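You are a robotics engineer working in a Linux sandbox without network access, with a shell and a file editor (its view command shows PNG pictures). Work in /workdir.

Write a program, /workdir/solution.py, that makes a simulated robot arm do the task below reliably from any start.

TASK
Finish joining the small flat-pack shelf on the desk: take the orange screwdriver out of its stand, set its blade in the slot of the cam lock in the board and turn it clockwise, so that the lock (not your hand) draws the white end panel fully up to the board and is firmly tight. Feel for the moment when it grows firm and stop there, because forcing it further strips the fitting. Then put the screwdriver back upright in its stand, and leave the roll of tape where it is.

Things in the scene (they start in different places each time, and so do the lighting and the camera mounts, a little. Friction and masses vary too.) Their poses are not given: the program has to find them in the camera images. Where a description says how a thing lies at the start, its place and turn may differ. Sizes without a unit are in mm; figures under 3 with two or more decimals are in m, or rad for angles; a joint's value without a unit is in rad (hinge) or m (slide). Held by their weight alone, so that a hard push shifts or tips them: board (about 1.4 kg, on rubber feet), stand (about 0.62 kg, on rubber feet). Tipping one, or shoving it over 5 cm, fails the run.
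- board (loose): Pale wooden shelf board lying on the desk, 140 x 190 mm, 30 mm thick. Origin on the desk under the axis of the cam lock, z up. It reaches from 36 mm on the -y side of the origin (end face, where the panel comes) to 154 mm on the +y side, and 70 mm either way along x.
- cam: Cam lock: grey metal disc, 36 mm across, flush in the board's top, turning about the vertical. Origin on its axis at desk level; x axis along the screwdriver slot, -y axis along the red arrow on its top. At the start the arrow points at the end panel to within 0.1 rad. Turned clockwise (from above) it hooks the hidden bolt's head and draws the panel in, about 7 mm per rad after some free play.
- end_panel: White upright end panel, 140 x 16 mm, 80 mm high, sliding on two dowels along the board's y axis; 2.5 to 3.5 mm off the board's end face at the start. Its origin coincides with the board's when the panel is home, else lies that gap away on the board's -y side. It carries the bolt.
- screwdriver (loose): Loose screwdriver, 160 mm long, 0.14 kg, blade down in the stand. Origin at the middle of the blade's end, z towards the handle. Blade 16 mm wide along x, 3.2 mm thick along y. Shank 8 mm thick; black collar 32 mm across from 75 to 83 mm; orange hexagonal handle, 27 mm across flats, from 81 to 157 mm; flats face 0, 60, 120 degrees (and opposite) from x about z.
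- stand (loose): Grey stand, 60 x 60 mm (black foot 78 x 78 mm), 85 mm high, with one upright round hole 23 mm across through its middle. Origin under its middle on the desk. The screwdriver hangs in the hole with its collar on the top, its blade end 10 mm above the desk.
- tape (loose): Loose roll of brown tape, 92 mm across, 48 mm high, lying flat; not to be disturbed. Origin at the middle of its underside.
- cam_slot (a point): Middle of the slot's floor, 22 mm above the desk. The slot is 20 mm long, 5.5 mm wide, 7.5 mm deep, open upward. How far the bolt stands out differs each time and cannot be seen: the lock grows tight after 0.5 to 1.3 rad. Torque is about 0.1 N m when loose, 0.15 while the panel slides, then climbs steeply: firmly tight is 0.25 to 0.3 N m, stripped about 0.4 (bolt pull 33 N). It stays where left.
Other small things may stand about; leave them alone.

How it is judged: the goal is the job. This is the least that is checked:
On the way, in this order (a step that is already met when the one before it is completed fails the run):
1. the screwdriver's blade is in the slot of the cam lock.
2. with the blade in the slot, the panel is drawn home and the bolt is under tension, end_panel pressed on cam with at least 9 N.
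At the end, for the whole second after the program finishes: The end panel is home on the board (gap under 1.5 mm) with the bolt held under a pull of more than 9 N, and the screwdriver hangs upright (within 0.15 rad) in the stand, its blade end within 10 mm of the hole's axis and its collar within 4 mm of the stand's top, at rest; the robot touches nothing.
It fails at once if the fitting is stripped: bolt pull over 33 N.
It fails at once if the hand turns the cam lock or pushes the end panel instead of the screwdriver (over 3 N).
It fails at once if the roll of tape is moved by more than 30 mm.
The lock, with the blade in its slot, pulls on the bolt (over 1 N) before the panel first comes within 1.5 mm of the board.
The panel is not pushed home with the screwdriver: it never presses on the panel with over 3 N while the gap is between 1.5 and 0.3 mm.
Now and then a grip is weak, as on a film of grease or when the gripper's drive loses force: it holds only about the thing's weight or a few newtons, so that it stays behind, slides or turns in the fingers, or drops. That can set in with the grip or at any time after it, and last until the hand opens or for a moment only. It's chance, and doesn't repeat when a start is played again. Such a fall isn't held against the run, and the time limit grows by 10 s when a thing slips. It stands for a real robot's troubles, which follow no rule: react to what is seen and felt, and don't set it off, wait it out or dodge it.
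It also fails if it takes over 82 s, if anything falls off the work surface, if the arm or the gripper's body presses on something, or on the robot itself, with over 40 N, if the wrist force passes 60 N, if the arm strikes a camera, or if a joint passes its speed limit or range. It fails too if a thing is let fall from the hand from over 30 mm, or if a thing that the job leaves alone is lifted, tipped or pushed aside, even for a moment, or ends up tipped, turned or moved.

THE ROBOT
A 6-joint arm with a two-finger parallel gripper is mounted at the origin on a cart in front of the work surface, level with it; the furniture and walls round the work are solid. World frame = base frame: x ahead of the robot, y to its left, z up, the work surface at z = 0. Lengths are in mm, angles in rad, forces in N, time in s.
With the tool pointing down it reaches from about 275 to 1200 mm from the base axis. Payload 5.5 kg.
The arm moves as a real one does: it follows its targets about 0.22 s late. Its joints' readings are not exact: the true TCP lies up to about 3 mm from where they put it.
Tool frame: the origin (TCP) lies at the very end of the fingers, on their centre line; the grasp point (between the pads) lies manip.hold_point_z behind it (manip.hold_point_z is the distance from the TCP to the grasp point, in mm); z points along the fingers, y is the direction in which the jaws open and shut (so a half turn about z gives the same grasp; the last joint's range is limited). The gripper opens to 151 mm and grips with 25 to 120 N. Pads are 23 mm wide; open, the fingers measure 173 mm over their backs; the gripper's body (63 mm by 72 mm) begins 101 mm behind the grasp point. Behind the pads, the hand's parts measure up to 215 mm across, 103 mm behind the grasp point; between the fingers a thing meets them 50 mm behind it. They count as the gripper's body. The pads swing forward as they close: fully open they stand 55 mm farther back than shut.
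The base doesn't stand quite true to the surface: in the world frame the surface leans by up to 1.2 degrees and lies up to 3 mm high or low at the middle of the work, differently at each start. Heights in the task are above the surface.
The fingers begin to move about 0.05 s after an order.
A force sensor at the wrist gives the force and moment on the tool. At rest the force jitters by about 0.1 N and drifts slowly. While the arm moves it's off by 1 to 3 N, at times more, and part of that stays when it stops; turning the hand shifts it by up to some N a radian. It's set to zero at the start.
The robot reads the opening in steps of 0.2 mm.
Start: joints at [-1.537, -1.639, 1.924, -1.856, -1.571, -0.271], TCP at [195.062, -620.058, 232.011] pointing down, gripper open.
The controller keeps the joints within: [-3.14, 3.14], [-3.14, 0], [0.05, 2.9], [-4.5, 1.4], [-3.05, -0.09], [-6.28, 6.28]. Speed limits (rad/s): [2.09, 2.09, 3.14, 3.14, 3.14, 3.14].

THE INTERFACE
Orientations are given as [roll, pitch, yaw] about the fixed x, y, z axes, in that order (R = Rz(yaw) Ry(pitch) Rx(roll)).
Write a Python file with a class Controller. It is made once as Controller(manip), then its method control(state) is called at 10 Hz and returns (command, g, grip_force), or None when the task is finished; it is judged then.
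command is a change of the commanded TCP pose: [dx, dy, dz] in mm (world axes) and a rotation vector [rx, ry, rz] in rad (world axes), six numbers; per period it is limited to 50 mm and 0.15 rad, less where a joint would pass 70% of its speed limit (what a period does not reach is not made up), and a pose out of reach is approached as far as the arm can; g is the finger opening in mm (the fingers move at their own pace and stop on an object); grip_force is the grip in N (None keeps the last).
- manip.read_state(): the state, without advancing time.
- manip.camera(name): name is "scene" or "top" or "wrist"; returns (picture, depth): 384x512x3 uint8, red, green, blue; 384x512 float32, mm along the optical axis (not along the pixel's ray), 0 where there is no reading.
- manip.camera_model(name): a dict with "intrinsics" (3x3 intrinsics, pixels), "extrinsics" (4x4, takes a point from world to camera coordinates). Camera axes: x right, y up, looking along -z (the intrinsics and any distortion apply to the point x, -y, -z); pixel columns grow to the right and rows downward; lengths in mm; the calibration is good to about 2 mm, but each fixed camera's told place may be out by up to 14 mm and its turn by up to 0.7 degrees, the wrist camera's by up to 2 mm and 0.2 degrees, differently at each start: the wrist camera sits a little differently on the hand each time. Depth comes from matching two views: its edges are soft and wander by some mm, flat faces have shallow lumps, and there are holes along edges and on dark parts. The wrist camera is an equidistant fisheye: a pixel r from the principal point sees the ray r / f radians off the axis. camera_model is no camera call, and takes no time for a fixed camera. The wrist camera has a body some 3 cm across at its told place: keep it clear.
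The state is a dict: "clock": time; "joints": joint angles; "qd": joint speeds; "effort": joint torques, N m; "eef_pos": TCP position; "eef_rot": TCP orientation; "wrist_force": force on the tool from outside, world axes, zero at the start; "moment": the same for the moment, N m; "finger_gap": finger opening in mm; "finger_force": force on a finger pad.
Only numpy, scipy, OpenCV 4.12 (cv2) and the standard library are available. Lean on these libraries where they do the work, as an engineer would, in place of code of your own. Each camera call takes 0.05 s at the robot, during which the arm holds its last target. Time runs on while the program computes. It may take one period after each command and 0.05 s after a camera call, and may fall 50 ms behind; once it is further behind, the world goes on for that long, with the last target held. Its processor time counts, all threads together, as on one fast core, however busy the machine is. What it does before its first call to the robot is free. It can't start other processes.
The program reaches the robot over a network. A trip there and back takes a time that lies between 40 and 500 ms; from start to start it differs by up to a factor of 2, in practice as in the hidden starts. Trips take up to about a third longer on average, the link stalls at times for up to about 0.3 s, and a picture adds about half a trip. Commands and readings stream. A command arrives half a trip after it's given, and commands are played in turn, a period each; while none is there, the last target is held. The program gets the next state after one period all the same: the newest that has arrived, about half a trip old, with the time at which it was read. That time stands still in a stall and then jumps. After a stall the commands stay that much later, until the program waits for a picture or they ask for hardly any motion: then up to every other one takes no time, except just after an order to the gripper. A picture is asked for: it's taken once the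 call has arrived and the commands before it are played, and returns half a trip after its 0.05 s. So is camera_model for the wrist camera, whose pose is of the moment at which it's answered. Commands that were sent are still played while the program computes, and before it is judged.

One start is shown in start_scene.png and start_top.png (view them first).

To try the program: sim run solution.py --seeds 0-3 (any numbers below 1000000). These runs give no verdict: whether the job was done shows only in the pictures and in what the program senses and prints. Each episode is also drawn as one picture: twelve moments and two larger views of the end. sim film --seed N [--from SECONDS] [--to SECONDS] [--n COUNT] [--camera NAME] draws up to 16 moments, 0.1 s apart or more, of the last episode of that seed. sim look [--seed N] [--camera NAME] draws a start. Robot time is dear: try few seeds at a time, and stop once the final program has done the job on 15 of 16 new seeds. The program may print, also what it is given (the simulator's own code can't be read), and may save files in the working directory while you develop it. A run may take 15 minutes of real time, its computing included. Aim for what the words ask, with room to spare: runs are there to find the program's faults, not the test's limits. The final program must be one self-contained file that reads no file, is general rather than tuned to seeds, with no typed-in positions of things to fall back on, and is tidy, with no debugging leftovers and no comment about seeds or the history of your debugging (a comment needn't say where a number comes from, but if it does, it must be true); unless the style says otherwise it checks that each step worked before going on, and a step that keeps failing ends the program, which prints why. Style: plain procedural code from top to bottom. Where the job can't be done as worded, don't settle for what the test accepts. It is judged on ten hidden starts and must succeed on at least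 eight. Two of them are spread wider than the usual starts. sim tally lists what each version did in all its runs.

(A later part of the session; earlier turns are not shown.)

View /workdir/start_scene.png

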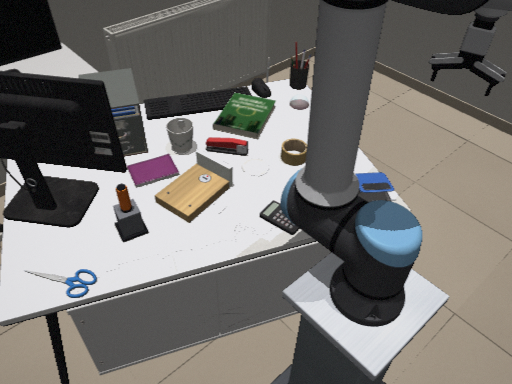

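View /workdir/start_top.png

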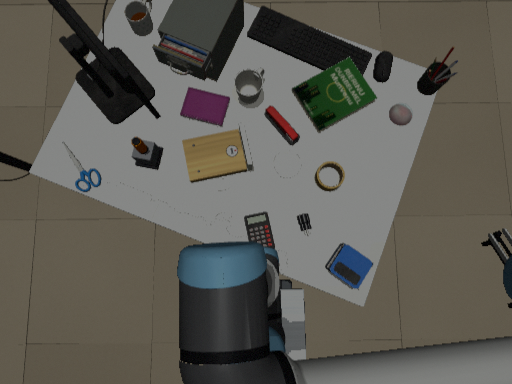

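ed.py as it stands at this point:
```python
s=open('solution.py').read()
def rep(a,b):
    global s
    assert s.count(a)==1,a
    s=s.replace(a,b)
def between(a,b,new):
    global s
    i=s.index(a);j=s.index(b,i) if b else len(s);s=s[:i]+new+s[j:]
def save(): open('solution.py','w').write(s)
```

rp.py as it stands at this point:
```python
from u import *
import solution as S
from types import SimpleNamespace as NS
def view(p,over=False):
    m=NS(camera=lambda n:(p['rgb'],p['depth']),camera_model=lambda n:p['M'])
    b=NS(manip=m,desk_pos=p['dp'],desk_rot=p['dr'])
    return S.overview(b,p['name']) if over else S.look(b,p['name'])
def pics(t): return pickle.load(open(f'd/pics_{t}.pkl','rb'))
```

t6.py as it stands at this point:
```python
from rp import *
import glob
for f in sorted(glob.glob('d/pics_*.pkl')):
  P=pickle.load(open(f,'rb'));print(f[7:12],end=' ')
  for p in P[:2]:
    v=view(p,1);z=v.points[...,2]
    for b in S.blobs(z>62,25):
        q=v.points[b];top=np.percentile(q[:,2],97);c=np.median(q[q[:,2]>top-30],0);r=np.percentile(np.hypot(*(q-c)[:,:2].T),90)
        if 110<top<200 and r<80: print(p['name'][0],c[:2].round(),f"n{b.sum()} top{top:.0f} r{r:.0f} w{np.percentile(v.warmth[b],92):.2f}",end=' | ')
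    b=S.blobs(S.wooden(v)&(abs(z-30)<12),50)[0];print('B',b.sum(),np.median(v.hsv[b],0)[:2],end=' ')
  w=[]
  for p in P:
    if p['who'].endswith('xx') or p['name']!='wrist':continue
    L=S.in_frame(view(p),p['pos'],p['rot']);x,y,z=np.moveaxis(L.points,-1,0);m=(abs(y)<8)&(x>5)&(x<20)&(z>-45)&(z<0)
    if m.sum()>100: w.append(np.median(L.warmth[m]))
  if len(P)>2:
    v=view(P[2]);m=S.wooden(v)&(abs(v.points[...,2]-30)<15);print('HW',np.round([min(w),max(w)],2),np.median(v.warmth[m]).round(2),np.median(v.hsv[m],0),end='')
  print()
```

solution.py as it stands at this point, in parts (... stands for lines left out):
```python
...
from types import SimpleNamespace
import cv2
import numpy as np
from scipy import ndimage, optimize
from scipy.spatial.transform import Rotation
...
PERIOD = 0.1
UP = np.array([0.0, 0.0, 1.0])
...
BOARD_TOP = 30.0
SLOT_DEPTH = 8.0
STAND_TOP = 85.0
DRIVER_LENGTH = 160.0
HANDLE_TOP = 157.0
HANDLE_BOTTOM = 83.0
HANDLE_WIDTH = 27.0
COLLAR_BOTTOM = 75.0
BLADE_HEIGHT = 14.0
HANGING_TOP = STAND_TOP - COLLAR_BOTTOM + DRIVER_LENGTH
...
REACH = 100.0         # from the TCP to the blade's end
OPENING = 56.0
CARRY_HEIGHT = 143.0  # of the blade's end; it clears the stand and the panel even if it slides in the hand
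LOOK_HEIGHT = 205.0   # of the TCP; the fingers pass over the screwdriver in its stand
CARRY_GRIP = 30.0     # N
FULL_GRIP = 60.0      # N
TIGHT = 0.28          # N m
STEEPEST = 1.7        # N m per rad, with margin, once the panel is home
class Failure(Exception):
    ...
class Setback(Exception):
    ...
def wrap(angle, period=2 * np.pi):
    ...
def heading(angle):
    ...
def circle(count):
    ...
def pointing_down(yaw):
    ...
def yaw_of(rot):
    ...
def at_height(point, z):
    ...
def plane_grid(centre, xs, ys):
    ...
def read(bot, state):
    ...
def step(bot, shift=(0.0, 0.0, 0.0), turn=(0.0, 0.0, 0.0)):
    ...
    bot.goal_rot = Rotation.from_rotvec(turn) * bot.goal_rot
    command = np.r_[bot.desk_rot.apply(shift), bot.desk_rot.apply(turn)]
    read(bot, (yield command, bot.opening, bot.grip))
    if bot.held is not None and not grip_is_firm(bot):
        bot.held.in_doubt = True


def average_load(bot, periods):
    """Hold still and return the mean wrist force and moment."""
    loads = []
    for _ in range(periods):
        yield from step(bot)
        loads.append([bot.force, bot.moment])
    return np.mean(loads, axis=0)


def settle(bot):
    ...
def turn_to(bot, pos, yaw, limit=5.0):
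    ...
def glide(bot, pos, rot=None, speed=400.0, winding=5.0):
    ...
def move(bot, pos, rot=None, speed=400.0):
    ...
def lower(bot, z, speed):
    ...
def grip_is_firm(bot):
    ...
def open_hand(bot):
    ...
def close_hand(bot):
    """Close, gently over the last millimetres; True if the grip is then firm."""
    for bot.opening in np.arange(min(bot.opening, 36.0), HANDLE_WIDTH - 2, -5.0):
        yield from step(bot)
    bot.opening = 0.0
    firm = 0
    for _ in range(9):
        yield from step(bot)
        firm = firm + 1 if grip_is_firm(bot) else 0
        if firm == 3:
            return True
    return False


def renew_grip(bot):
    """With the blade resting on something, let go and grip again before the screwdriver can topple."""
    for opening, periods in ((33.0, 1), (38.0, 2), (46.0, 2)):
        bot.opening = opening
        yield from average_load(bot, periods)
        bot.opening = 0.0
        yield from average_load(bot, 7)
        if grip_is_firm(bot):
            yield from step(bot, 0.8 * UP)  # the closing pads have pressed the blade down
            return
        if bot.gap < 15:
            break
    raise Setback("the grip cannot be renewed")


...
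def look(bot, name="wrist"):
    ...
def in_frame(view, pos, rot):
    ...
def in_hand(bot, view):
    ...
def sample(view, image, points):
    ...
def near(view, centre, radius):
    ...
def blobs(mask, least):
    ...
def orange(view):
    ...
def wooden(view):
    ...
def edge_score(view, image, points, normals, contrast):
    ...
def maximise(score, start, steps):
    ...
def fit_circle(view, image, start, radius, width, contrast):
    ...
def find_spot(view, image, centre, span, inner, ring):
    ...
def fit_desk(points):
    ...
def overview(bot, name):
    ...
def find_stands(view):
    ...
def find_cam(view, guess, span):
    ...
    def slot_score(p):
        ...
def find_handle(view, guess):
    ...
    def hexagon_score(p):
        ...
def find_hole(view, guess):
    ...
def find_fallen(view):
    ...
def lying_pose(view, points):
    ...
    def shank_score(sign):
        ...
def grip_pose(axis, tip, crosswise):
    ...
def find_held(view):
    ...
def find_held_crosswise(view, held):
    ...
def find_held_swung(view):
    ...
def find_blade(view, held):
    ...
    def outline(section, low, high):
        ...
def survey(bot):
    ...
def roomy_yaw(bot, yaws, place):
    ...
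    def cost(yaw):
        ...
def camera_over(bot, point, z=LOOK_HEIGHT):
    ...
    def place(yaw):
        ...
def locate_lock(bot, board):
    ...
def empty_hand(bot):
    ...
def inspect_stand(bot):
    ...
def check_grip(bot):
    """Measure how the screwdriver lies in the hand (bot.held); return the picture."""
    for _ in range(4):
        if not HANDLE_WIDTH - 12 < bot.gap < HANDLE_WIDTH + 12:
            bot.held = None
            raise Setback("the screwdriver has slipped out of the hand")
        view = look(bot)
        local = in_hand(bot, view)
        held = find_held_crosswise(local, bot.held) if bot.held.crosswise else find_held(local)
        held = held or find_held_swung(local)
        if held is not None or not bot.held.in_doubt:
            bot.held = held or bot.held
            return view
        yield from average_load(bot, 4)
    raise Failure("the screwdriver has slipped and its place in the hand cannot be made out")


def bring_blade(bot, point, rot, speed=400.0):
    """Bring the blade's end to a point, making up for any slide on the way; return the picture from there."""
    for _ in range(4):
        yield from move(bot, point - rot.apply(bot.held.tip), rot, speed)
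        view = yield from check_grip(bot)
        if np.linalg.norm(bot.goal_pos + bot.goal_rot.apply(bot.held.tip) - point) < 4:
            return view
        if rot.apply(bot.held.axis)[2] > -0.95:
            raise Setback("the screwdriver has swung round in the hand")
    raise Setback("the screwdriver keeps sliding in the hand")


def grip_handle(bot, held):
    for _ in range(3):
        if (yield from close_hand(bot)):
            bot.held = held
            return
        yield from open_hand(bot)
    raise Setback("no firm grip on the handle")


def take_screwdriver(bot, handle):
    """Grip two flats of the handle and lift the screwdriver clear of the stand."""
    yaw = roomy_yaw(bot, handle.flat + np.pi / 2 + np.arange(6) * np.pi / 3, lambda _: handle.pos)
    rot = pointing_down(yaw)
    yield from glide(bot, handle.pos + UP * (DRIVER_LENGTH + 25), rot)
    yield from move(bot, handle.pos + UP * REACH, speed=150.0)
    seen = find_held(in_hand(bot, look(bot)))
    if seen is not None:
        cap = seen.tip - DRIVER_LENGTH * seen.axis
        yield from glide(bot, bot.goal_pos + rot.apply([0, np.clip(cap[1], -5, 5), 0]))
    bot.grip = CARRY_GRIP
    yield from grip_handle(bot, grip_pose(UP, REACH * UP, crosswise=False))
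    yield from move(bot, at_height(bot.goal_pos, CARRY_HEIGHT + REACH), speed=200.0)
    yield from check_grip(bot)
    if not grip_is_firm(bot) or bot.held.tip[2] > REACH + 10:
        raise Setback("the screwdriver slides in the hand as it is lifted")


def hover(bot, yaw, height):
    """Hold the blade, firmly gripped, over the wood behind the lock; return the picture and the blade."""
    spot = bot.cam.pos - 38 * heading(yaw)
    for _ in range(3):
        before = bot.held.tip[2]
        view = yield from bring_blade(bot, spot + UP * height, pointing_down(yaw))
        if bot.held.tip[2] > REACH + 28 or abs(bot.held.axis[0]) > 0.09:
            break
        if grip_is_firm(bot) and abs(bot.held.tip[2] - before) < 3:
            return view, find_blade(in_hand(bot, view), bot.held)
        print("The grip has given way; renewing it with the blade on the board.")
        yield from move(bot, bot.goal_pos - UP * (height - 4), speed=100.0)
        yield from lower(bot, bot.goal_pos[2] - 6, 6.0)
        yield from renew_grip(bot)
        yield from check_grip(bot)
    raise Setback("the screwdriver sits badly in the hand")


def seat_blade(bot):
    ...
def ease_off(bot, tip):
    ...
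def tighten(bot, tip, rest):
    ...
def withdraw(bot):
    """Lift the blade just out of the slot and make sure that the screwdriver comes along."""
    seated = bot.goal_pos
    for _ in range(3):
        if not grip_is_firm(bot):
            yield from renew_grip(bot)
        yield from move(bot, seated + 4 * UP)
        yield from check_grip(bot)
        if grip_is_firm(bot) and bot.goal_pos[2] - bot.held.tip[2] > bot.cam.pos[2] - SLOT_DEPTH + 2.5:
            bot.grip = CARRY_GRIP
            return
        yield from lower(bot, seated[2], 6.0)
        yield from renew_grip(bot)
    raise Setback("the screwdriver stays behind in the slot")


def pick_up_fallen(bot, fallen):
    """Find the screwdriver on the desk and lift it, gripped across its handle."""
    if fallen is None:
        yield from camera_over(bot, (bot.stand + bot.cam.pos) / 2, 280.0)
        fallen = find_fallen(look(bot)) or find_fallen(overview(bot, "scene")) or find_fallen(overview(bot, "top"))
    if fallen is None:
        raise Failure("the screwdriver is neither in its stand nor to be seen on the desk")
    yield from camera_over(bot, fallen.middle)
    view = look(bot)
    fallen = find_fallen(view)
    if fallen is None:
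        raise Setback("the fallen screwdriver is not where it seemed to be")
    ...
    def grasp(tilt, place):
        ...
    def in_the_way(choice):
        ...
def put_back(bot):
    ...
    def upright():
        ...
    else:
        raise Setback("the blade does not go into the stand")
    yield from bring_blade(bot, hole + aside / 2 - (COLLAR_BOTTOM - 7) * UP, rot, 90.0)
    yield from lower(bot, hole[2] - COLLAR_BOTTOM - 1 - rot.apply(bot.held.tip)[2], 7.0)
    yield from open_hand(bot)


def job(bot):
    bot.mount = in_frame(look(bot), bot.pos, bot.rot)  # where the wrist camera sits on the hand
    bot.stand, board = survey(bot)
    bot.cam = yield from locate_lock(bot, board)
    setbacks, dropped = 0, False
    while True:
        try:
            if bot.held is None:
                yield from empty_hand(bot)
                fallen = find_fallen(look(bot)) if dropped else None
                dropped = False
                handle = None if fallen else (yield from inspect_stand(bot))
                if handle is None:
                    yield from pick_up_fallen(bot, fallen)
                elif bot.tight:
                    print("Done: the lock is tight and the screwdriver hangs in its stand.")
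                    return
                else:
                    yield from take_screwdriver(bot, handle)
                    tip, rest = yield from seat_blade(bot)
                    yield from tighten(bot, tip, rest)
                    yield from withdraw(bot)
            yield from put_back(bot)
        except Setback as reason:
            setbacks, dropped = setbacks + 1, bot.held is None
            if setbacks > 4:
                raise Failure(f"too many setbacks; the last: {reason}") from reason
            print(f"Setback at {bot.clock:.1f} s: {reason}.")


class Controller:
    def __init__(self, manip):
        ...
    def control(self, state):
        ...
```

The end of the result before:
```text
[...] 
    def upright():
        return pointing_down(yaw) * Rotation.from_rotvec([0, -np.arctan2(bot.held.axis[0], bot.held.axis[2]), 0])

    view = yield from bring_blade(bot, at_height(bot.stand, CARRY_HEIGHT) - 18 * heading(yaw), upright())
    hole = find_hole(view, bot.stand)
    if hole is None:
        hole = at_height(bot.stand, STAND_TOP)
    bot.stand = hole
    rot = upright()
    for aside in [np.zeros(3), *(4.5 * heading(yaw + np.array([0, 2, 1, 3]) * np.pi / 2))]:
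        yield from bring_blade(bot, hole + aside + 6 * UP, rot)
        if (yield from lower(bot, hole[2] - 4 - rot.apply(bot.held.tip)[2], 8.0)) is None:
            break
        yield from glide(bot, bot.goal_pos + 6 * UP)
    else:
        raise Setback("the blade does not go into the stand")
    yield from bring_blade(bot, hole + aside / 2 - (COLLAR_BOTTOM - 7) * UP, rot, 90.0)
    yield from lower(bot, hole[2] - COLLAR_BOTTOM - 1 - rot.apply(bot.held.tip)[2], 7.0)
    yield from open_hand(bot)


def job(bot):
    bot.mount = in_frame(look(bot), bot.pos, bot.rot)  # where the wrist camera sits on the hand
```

```bash
cd /workdir; python3 - <<'E'
from ed import *
import ed
ed.s=ed.s.replace("average_load","hold_still")
rep('''    for bot.opening in np.arange(min(bot.opening, 36.0), HANDLE_WIDTH - 2, -5.0):
''','''    for opening in (36.0, 31.0, 26.0):
        bot.opening = opening
''')
rep('''    for _ in range(4):
        yield from move(bot, point - rot''','''    if bot.held.in_doubt:
        yield from check_grip(bot)
    for _ in range(4):
        yield from move(bot, point - rot''')
between("    bot.grip = CARRY_GRIP\n    yield from grip_handle(bot, grip_pose(UP","def hover(",'''    bot.grip = CARRY_GRIP
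    grasp = bot.goal_pos
    for _ in range(3):
        yield from grip_handle(bot, grip_pose(UP, REACH * UP, crosswise=False))
        yield from move(bot, grasp + 15 * UP)
        yield from check_grip(bot)
        if grip_is_firm(bot) and bot.held.tip[2] < REACH + 4:
            yield from move(bot, at_height(grasp, CARRY_HEIGHT + REACH), speed=250.0)
            yield from check_grip(bot)
            if not grip_is_firm(bot):
                raise Setback("the grip gives way above the stand")
            return
        print("The screwdriver slides as it is lifted; gripping it again.")
        yield from move(bot, grasp + UP * np.clip(bot.held.tip[2] - REACH + 3, 3, 15))
        yield from open_hand(bot)
        yield from move(bot, grasp)
    raise Setback("the screwdriver does not come along")


''')
rep("def job(bot):\n",'def job(bot):\n    """The whole job. After a setback the screwdriver goes back to its stand and the work resumes from there."""\n')
rep("def grip_handle(bot, held):\n",'def grip_handle(bot, held):\n    """Close on the handle, which is then expected to lie in the hand as `held` says."""\n')
save()
E
tail -58 solution.py; awk 'length>120{print FILENAME": "FNR}' solution.py; sim run solution.py --seeds 100-107
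```

```text
        yield from glide(bot, bot.goal_pos + 6 * UP)
    else:
        raise Setback("the blade does not go into the stand")
    yield from bring_blade(bot, hole + aside / 2 - (COLLAR_BOTTOM - 7) * UP, rot, 90.0)
    yield from lower(bot, hole[2] - COLLAR_BOTTOM - 1 - rot.apply(bot.held.tip)[2], 7.0)
    yield from open_hand(bot)


def job(bot):
    """The whole job. After a setback the screwdriver goes back to its stand and the work resumes from there."""
    bot.mount = in_frame(look(bot), bot.pos, bot.rot)  # where the wrist camera sits on the hand
    bot.stand, board = survey(bot)
    bot.cam = yield from locate_lock(bot, board)
    setbacks, dropped = 0, False
    while True:
        try:
            if bot.held is None:
                yield from empty_hand(bot)
                fallen = find_fallen(look(bot)) if dropped else None
                dropped = False
                handle = None if fallen else (yield from inspect_stand(bot))
                if handle is None:
                    yield from pick_up_fallen(bot, fallen)
                elif bot.tight:
                    print("Done: the lock is tight and the screwdriver hangs in its stand.")
                    return
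                else:
                    yield from take_screwdriver(bot, handle)
                    tip, rest = yield from seat_blade(bot)
                    yield from tighten(bot, tip, rest)
                    yield from withdraw(bot)
            yield from put_back(bot)
        except Setback as reason:
            setbacks, dropped = setbacks + 1, bot.held is None
            if setbacks > 4:
                raise Failure(f"too many setbacks; the last: {reason}") from reason
            print(f"Setback at {bot.clock:.1f} s: {reason}.")


class Controller:
    def __init__(self, manip):
        self.bot = SimpleNamespace(manip=manip, desk_pos=np.zeros(3), desk_rot=Rotation.identity(),
                                   opening=OPENING, grip=CARRY_GRIP, held=None, tight=False)
        self.job = None

    def control(self, state):
        try:
            if self.job is not None:
                return self.job.send(state)
            read(self.bot, state)
            self.bot.goal_pos, self.bot.goal_rot = self.bot.pos, self.bot.rot
            self.job = job(self.bot)
            return next(self.job)
        except StopIteration:
            return None
        except Failure as reason:
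            print(f"Stopped: {reason}.")
            return None
seed 100: ran (47.24 s, 0.41 s of it while the program computed)
  peaks (forces smoothed over 0.04 s; joint_speed as a share of its limit): {'wrist_N': 31.48, 'joint_speed': 0.48}
  printed:
    Lock tight at 0.274 N m after 1.15 rad.
    Done: the lock is tight and the screwdriver hangs in its stand.
seed 101: ran (47.1 s, 0.51 s of it while the program computed)
  peaks (forces smoothed over 0.04 s; joint_speed as a share of its limit): {'wrist_N': 15.38, 'joint_speed': 0.45}
  printed:
    Lock tight at 0.274 N m after 1.10 rad.
    Done: the lock is tight and the screwdriver hangs in its stand.
seed 102: ran (49.03 s, 0.53 s of it while the program computed)
  peaks (forces smoothed over 0.04 s; joint_speed as a share of its limit): {'wrist_N': 24.48, 'joint_speed': 0.44}
  printed:
    Lock tight at 0.272 N m after 1.40 rad.
    Done: the lock is tight and the screwdriver hangs in its stand.
seed 103: ran (52.32 s, 0.48 s of it while the program computed)
  peaks (forces smoothed over 0.04 s; joint_speed as a share of its limit): {'wrist_N': 13.91, 'joint_speed': 0.55}
  printed:
    The grip has given way; renewing it with the blade in the slot.
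    Lock tight at 0.273 N m after 1.35 rad.
    Done: the lock is tight and the screwdriver hangs in its stand.
seed 104: ran (46.65 s, 0.58 s of it while the program computed)
  peaks (forces smoothed over 0.04 s; joint_speed as a share of its limit): {'wrist_N': 20.82, 'joint_speed': 0.5}
  printed:
    Lock tight at 0.275 N m after 1.24 rad.
    Done: the lock is tight and the screwdriver hangs in its stand.
seed 105: ran (48.42 s, 0.36 s of it while the program computed)
  peaks (forces smoothed over 0.04 s; joint_speed as a share of its limit): {'wrist_N': 18.07, 'joint_speed': 0.46}
  printed:
    Lock tight at 0.274 N m after 1.33 rad.
    Done: the lock is tight and the screwdriver hangs in its stand.
seed 106: ran (45.55 s, 0.61 s of it while the program computed)
  peaks (forces smoothed over 0.04 s; joint_speed as a share of its limit): {'wrist_N': 19.67, 'joint_speed': 0.41}
  printed:
    Lock tight at 0.273 N m after 1.31 rad.
    Done: the lock is tight and the screwdriver hangs in its stand.
seed 107: ran (50.52 s, 0.52 s of it while the program computed)
  peaks (forces smoothed over 0.04 s; joint_speed as a share of its limit): {'wrist_N': 4.5, 'joint_speed': 0.46}
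  printed:
    Lock tight at 0.282 N m after 1.47 rad.
    Done: the lock is tight and the screwdriver hangs in its stand.
seed 100 drawn, picture: /workdir/pics/film_46_100.png
seed 101 drawn, picture: /workdir/pics/film_46_101.png
seed 102 drawn, picture: /workdir/pics/film_46_102.png
seed 103 drawn, picture: /workdir/pics/film_46_103.png
seed 104 drawn, picture: /workdir/pics/film_46_104.png
seed 105 drawn, picture: /workdir/pics/film_46_105.png
seed 106 drawn, picture: /workdir/pics/film_46_106.png
seed 107 drawn, picture: /workdir/pics/film_46_107.png
8 run
```

```bash
cd /workdir; sim run solution.py --seeds 108-115 | grep -v drawn; cat > t7.py <<'E'
from rp import *
import glob
cols=[]
for f in sorted(glob.glob('d/pics_*.pkl')):
  P=pickle.load(open(f,'rb'));ts=[p for p in P if p['name']=='wrist']
  hv=[p for p in ts if 125<p['pos'][2]<145 and abs(p['pos'][1])<300]
  v=None
  for p in hv:
    c=S.find_cam(view(p),p['pos'],45)
    if c is not None: v=p;break
  L=pickle.load(open(f.replace('pics_','log_'),'rb'));tw=[l['t'] for l in L if l['who'].startswith('withdraw')]
  if v is None or not tw: continue
  a=[p for p in ts if p['t']>=tw[-1]-.01][0]
  out=[]
  # panel direction from the panel's own top face; offset of that face from the board's two screw-free edges is avoided by using the lock centre
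  for p in (v,a):
    w=view(p);cen,_=S.fit_circle(w,w.greyness,c.pos,18.8,1.2,.25)
    q=w.points[S.near(w,cen,85)&(abs(w.points[...,2]-c.pos[2]-50)<1.5)];q=q[np.hypot(*(q-cen)[:,:2].T)>30]
    u=np.linalg.svd(q[:,:2]-q[:,:2].mean(0),full_matrices=False)[2][1];out.append(abs(np.median((q-cen)[:,:2]@u))-44)
  print(f,np.round(out,1))
  if len(cols)<6:
    r=[]
    for p in (v,a):
      w=view(p);g=S.plane_grid(np.zeros(3),np.arange(-25,75,.4),np.arange(-65,25,.4));g=Ro.from_rotvec([0,0,c.angle]).apply(g.reshape(-1,3)).reshape(g.shape)+c.pos
      r.append(np.dstack([S.sample(w,p['rgb'][...,k].astype('f4'),g) for k in (2,1,0)]))
    cols.append(np.vstack(r))
cv2.imwrite('m.png',np.hstack(cols).astype('u1'))
E
python3 t7.py
```

View /workdir/m.png

View /workdir/pics/film_46_103.png

```text
seed 108: ran (52.92 s, 0.74 s of it while the program computed)
  peaks (forces smoothed over 0.04 s; joint_speed as a share of its limit): {'wrist_N': 12.4, 'joint_speed': 0.49}
  printed:
    Lock tight at 0.277 N m after 1.39 rad.
    Done: the lock is tight and the screwdriver hangs in its stand.
seed 109: ran (48.1 s, 0.63 s of it while the program computed)
  peaks (forces smoothed over 0.04 s; joint_speed as a share of its limit): {'wrist_N': 16.15, 'joint_speed': 0.53}
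  printed:
    Lock tight at 0.275 N m after 1.32 rad.
    Done: the lock is tight and the screwdriver hangs in its stand.
seed 110: ran (53.74 s, 0.53 s of it while the program computed)
  peaks (forces smoothed over 0.04 s; joint_speed as a share of its limit): {'wrist_N': 13.99, 'joint_speed': 0.56}
  printed:
    The grip has given way; renewing it with the blade on the board.
    Lock tight at 0.279 N m after 1.05 rad.
    Done: the lock is tight and the screwdriver hangs in its stand.
seed 111: ran (42.28 s, 0.59 s of it while the program computed)
  peaks (forces smoothed over 0.04 s; joint_speed as a share of its limit): {'wrist_N': 18.68, 'joint_speed': 0.51}
  printed:
    Lock tight at 0.277 N m after 0.92 rad.
    Done: the lock is tight and the screwdriver hangs in its stand.
seed 112: ran (48.33 s, 0.74 s of it while the program computed)
  peaks (forces smoothed over 0.04 s; joint_speed as a share of its limit): {'wrist_N': 16.64, 'joint_speed': 0.48}
  printed:
    Lock tight at 0.272 N m after 1.29 rad.
    Done: the lock is tight and the screwdriver hangs in its stand.
seed 113: ran (46.88 s, 0.63 s of it while the program computed)
  peaks (forces smoothed over 0.04 s; joint_speed as a share of its limit): {'wrist_N': 15.22, 'joint_speed': 0.49}
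  printed:
    Lock tight at 0.273 N m after 1.35 rad.
    Done: the lock is tight and the screwdriver hangs in its stand.
seed 114: ran (48.83 s, 0.59 s of it while the program computed)
  peaks (forces smoothed over 0.04 s; joint_speed as a share of its limit): {'wrist_N': 22.2, 'joint_speed': 0.47}
  printed:
    Lock tight at 0.279 N m after 1.19 rad.
    Done: the lock is tight and the screwdriver hangs in its stand.
seed 115: ran (44.93 s, 0.54 s of it while the program computed)
  peaks (forces smoothed over 0.04 s; joint_speed as a share of its limit): {'wrist_N': 21.41, 'joint_speed': 0.55}
  printed:
    Lock tight at 0.273 N m after 1.24 rad.
    Done: the lock is tight and the screwdriver hangs in its stand.
8 run
d/pics_42787.pkl [ 2.1 -0.1]
d/pics_43172.pkl [ 2.4 -1.7]
d/pics_43986.pkl [ 2.1 -1.1]
d/pics_44402.pkl [ 2.8 -1.2]
d/pics_44544.pkl [ 2.6 -1.4]
d/pics_44688.pkl [ 2.9 -0.7]
d/pics_45045.pkl [ 2.3 -1.3]
d/pics_45087.pkl [2.2 0.1]
d/pics_45105.pkl [ 2.2 -0.6]
d/pics_45297.pkl [ 2.  -0.1]
d/pics_45402.pkl [ 2.6 -0.4]
d/pics_45454.pkl [ 2.1 -0.5]
d/pics_45533.pkl [ 3.3 -0.6]
d/pics_45667.pkl [2.3 0.7]
d/pics_46061.pkl [2.6 0.1]
d/pics_46434.pkl [ 1.9 -0.3]
d/pics_46565.pkl [ 2.4 -0. ]
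d/pics_46579.pkl [ 2.7 -0.8]
d/pics_46635.pkl [ 2.4 -0.7]
d/pics_46927.pkl [ 2.6 -0.1]
d/pics_48645.pkl [2.3 0.3]
```

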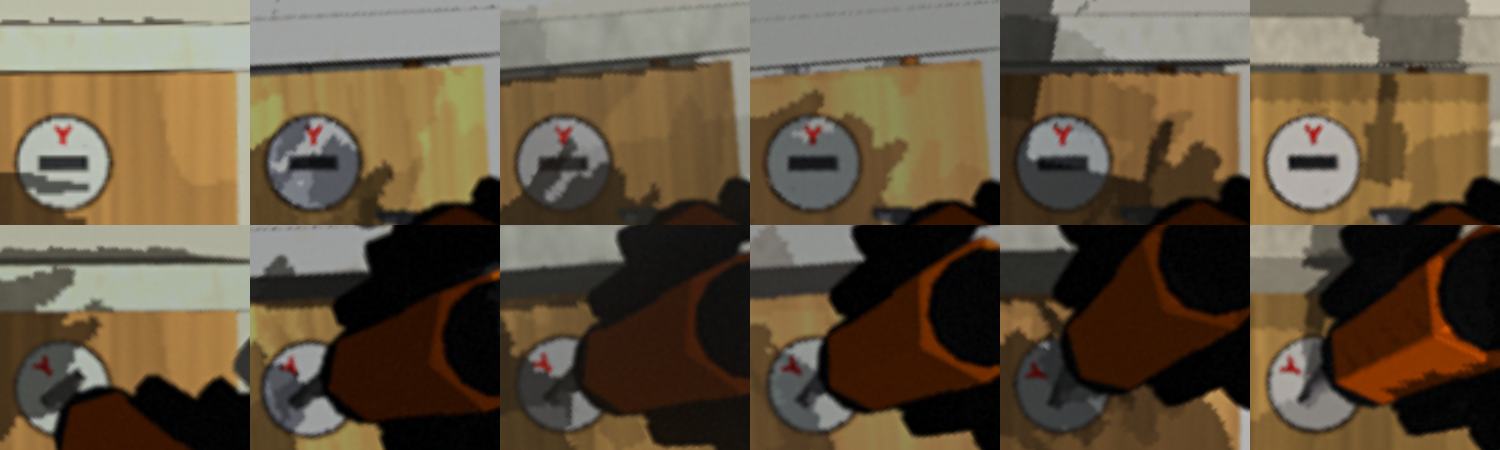

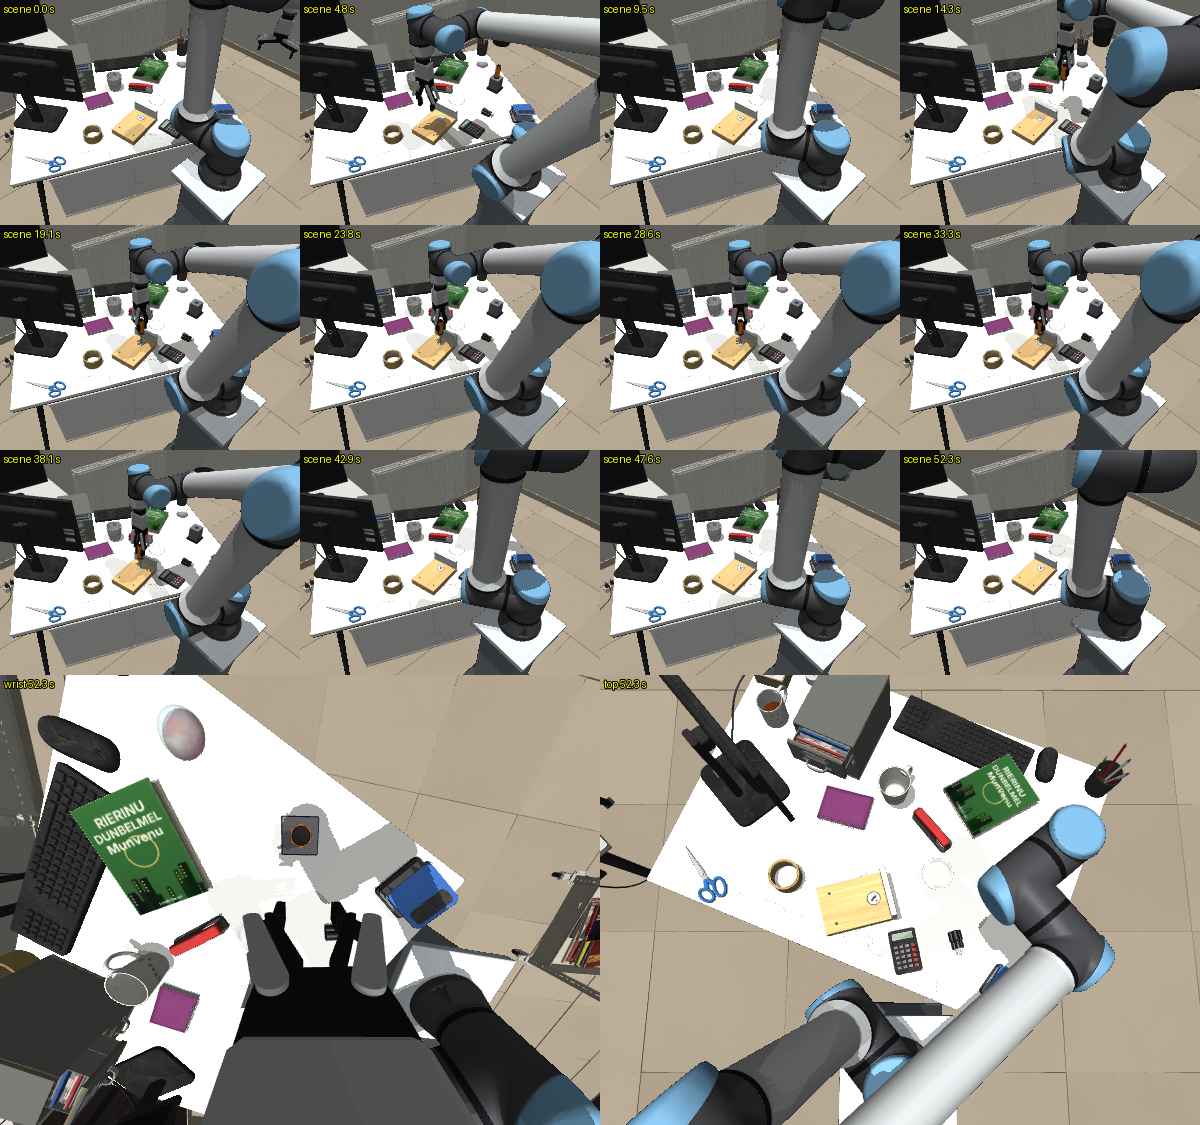

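```bash
cd /workdir; sim tally; grep -nE "#D|pickle|open\(|seed|print" solution.py; wc -l solution.py
```

```text
versions 1-3: 7 runs
version 4, dev.py: 2 runs, on seeds 2,4; peak wrist force 22 N, highest fall 0 mm, largest shift of a thing to be left alone 0 mm
version 5, dev.py: 4 runs, on seeds 5-8; peak wrist force 20 N, highest fall 4 mm, largest shift of a thing to be left alone 0 mm
version 6, dev.py: 2 runs, on seeds 6,9; peak wrist force 18 N, highest fall 0 mm, largest shift of a thing to be left alone 0 mm
version 7, dev.py: 2 runs, on seeds 10-11; peak wrist force 30 N, highest fall 168 mm, largest shift of a thing to be left alone 14 mm
version 8, dev.py: 12 runs, on seeds 12-23; peak wrist force 25 N, highest fall 0 mm, largest shift of a thing to be left alone 0 mm
version 9, dev.py: 1 runs, on seeds 15; peak wrist force 18 N, highest fall 0 mm, largest shift of a thing to be left alone 0 mm
version 10, dev.py: 1 runs, on seeds 20; peak wrist force 60 N, highest fall 18 mm, largest shift of a thing to be left alone 0 mm
version 11, dev.py: 1 runs, on seeds 11; peak wrist force 28 N, highest fall 72 mm, largest shift of a thing to be left alone 13 mm
version 12, dev.py: 1 runs, on seeds 20; peak wrist force 24 N, highest fall 17 mm, largest shift of a thing to be left alone 0 mm
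version 13, dev.py: 2 runs, on seeds 24-25; peak wrist force 3 N, highest fall 192 mm, largest shift of a thing to be left alone 23 mm
version 14, dev.py: 3 runs, on seeds 24-26; peak wrist force 26 N, highest fall 462 mm, largest shift of a thing to be left alone 1 mm
version 15, solution.py as it stands: 16 runs, on seeds 100-115; peak wrist force 32 N, highest fall 0 mm, largest shift of a thing to be left alone 0 mm
712:        print("The screwdriver slides as it is lifted; gripping it again.")
729:        print("The grip has given way; renewing it with the blade on the board.")
797:            print("The grip has given way; renewing it with the blade in the slot.")
818:    print(f"Lock tight at {np.mean(torques[-5:]):.3f} N m after {turns[-1]:.2f} rad.")
930:                    print("Done: the lock is tight and the screwdriver hangs in its stand.")
942:            print(f"Setback at {bot.clock:.1f} s: {reason}.")
962:            print(f"Stopped: {reason}.")
963 solution.py
```

```bash
cd /workdir; for s in 24 25 26; do sim film --seed $s --from 15.6 --to 17.9 --n 16 --camera scene; done; python3 -c "
import cv2,glob,os,numpy as np
f=sorted(glob.glob('pics/part_*'),key=os.path.getmtime)[-3:]
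cv2.imwrite('m.png',np.hstack([cv2.resize(cv2.imread(x),None,fx=.55,fy=.55,interpolation=cv2.INTER_AREA) for x in f]))"
```

View /workdir/m.png

```text
picture: /workdir/pics/part_4_24.png
picture: /workdir/pics/part_5_25.png
picture: /workdir/pics/part_6_26.png
```

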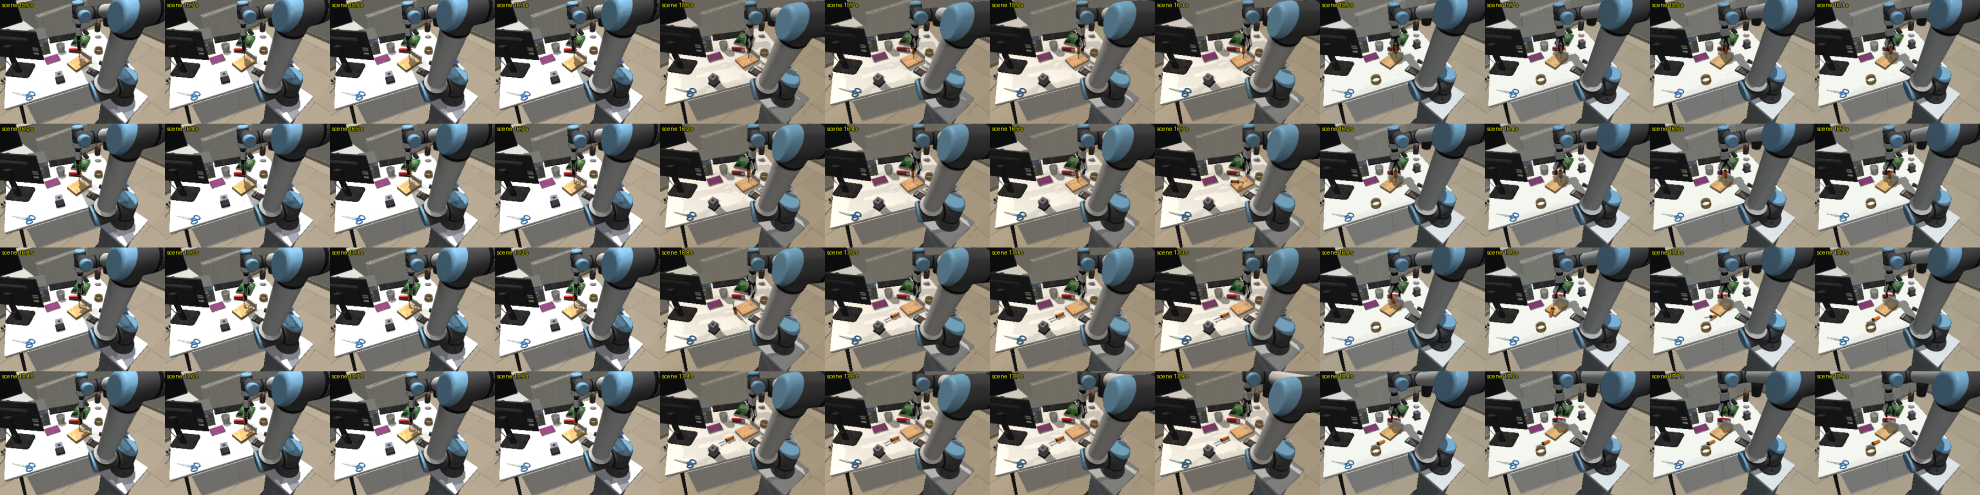

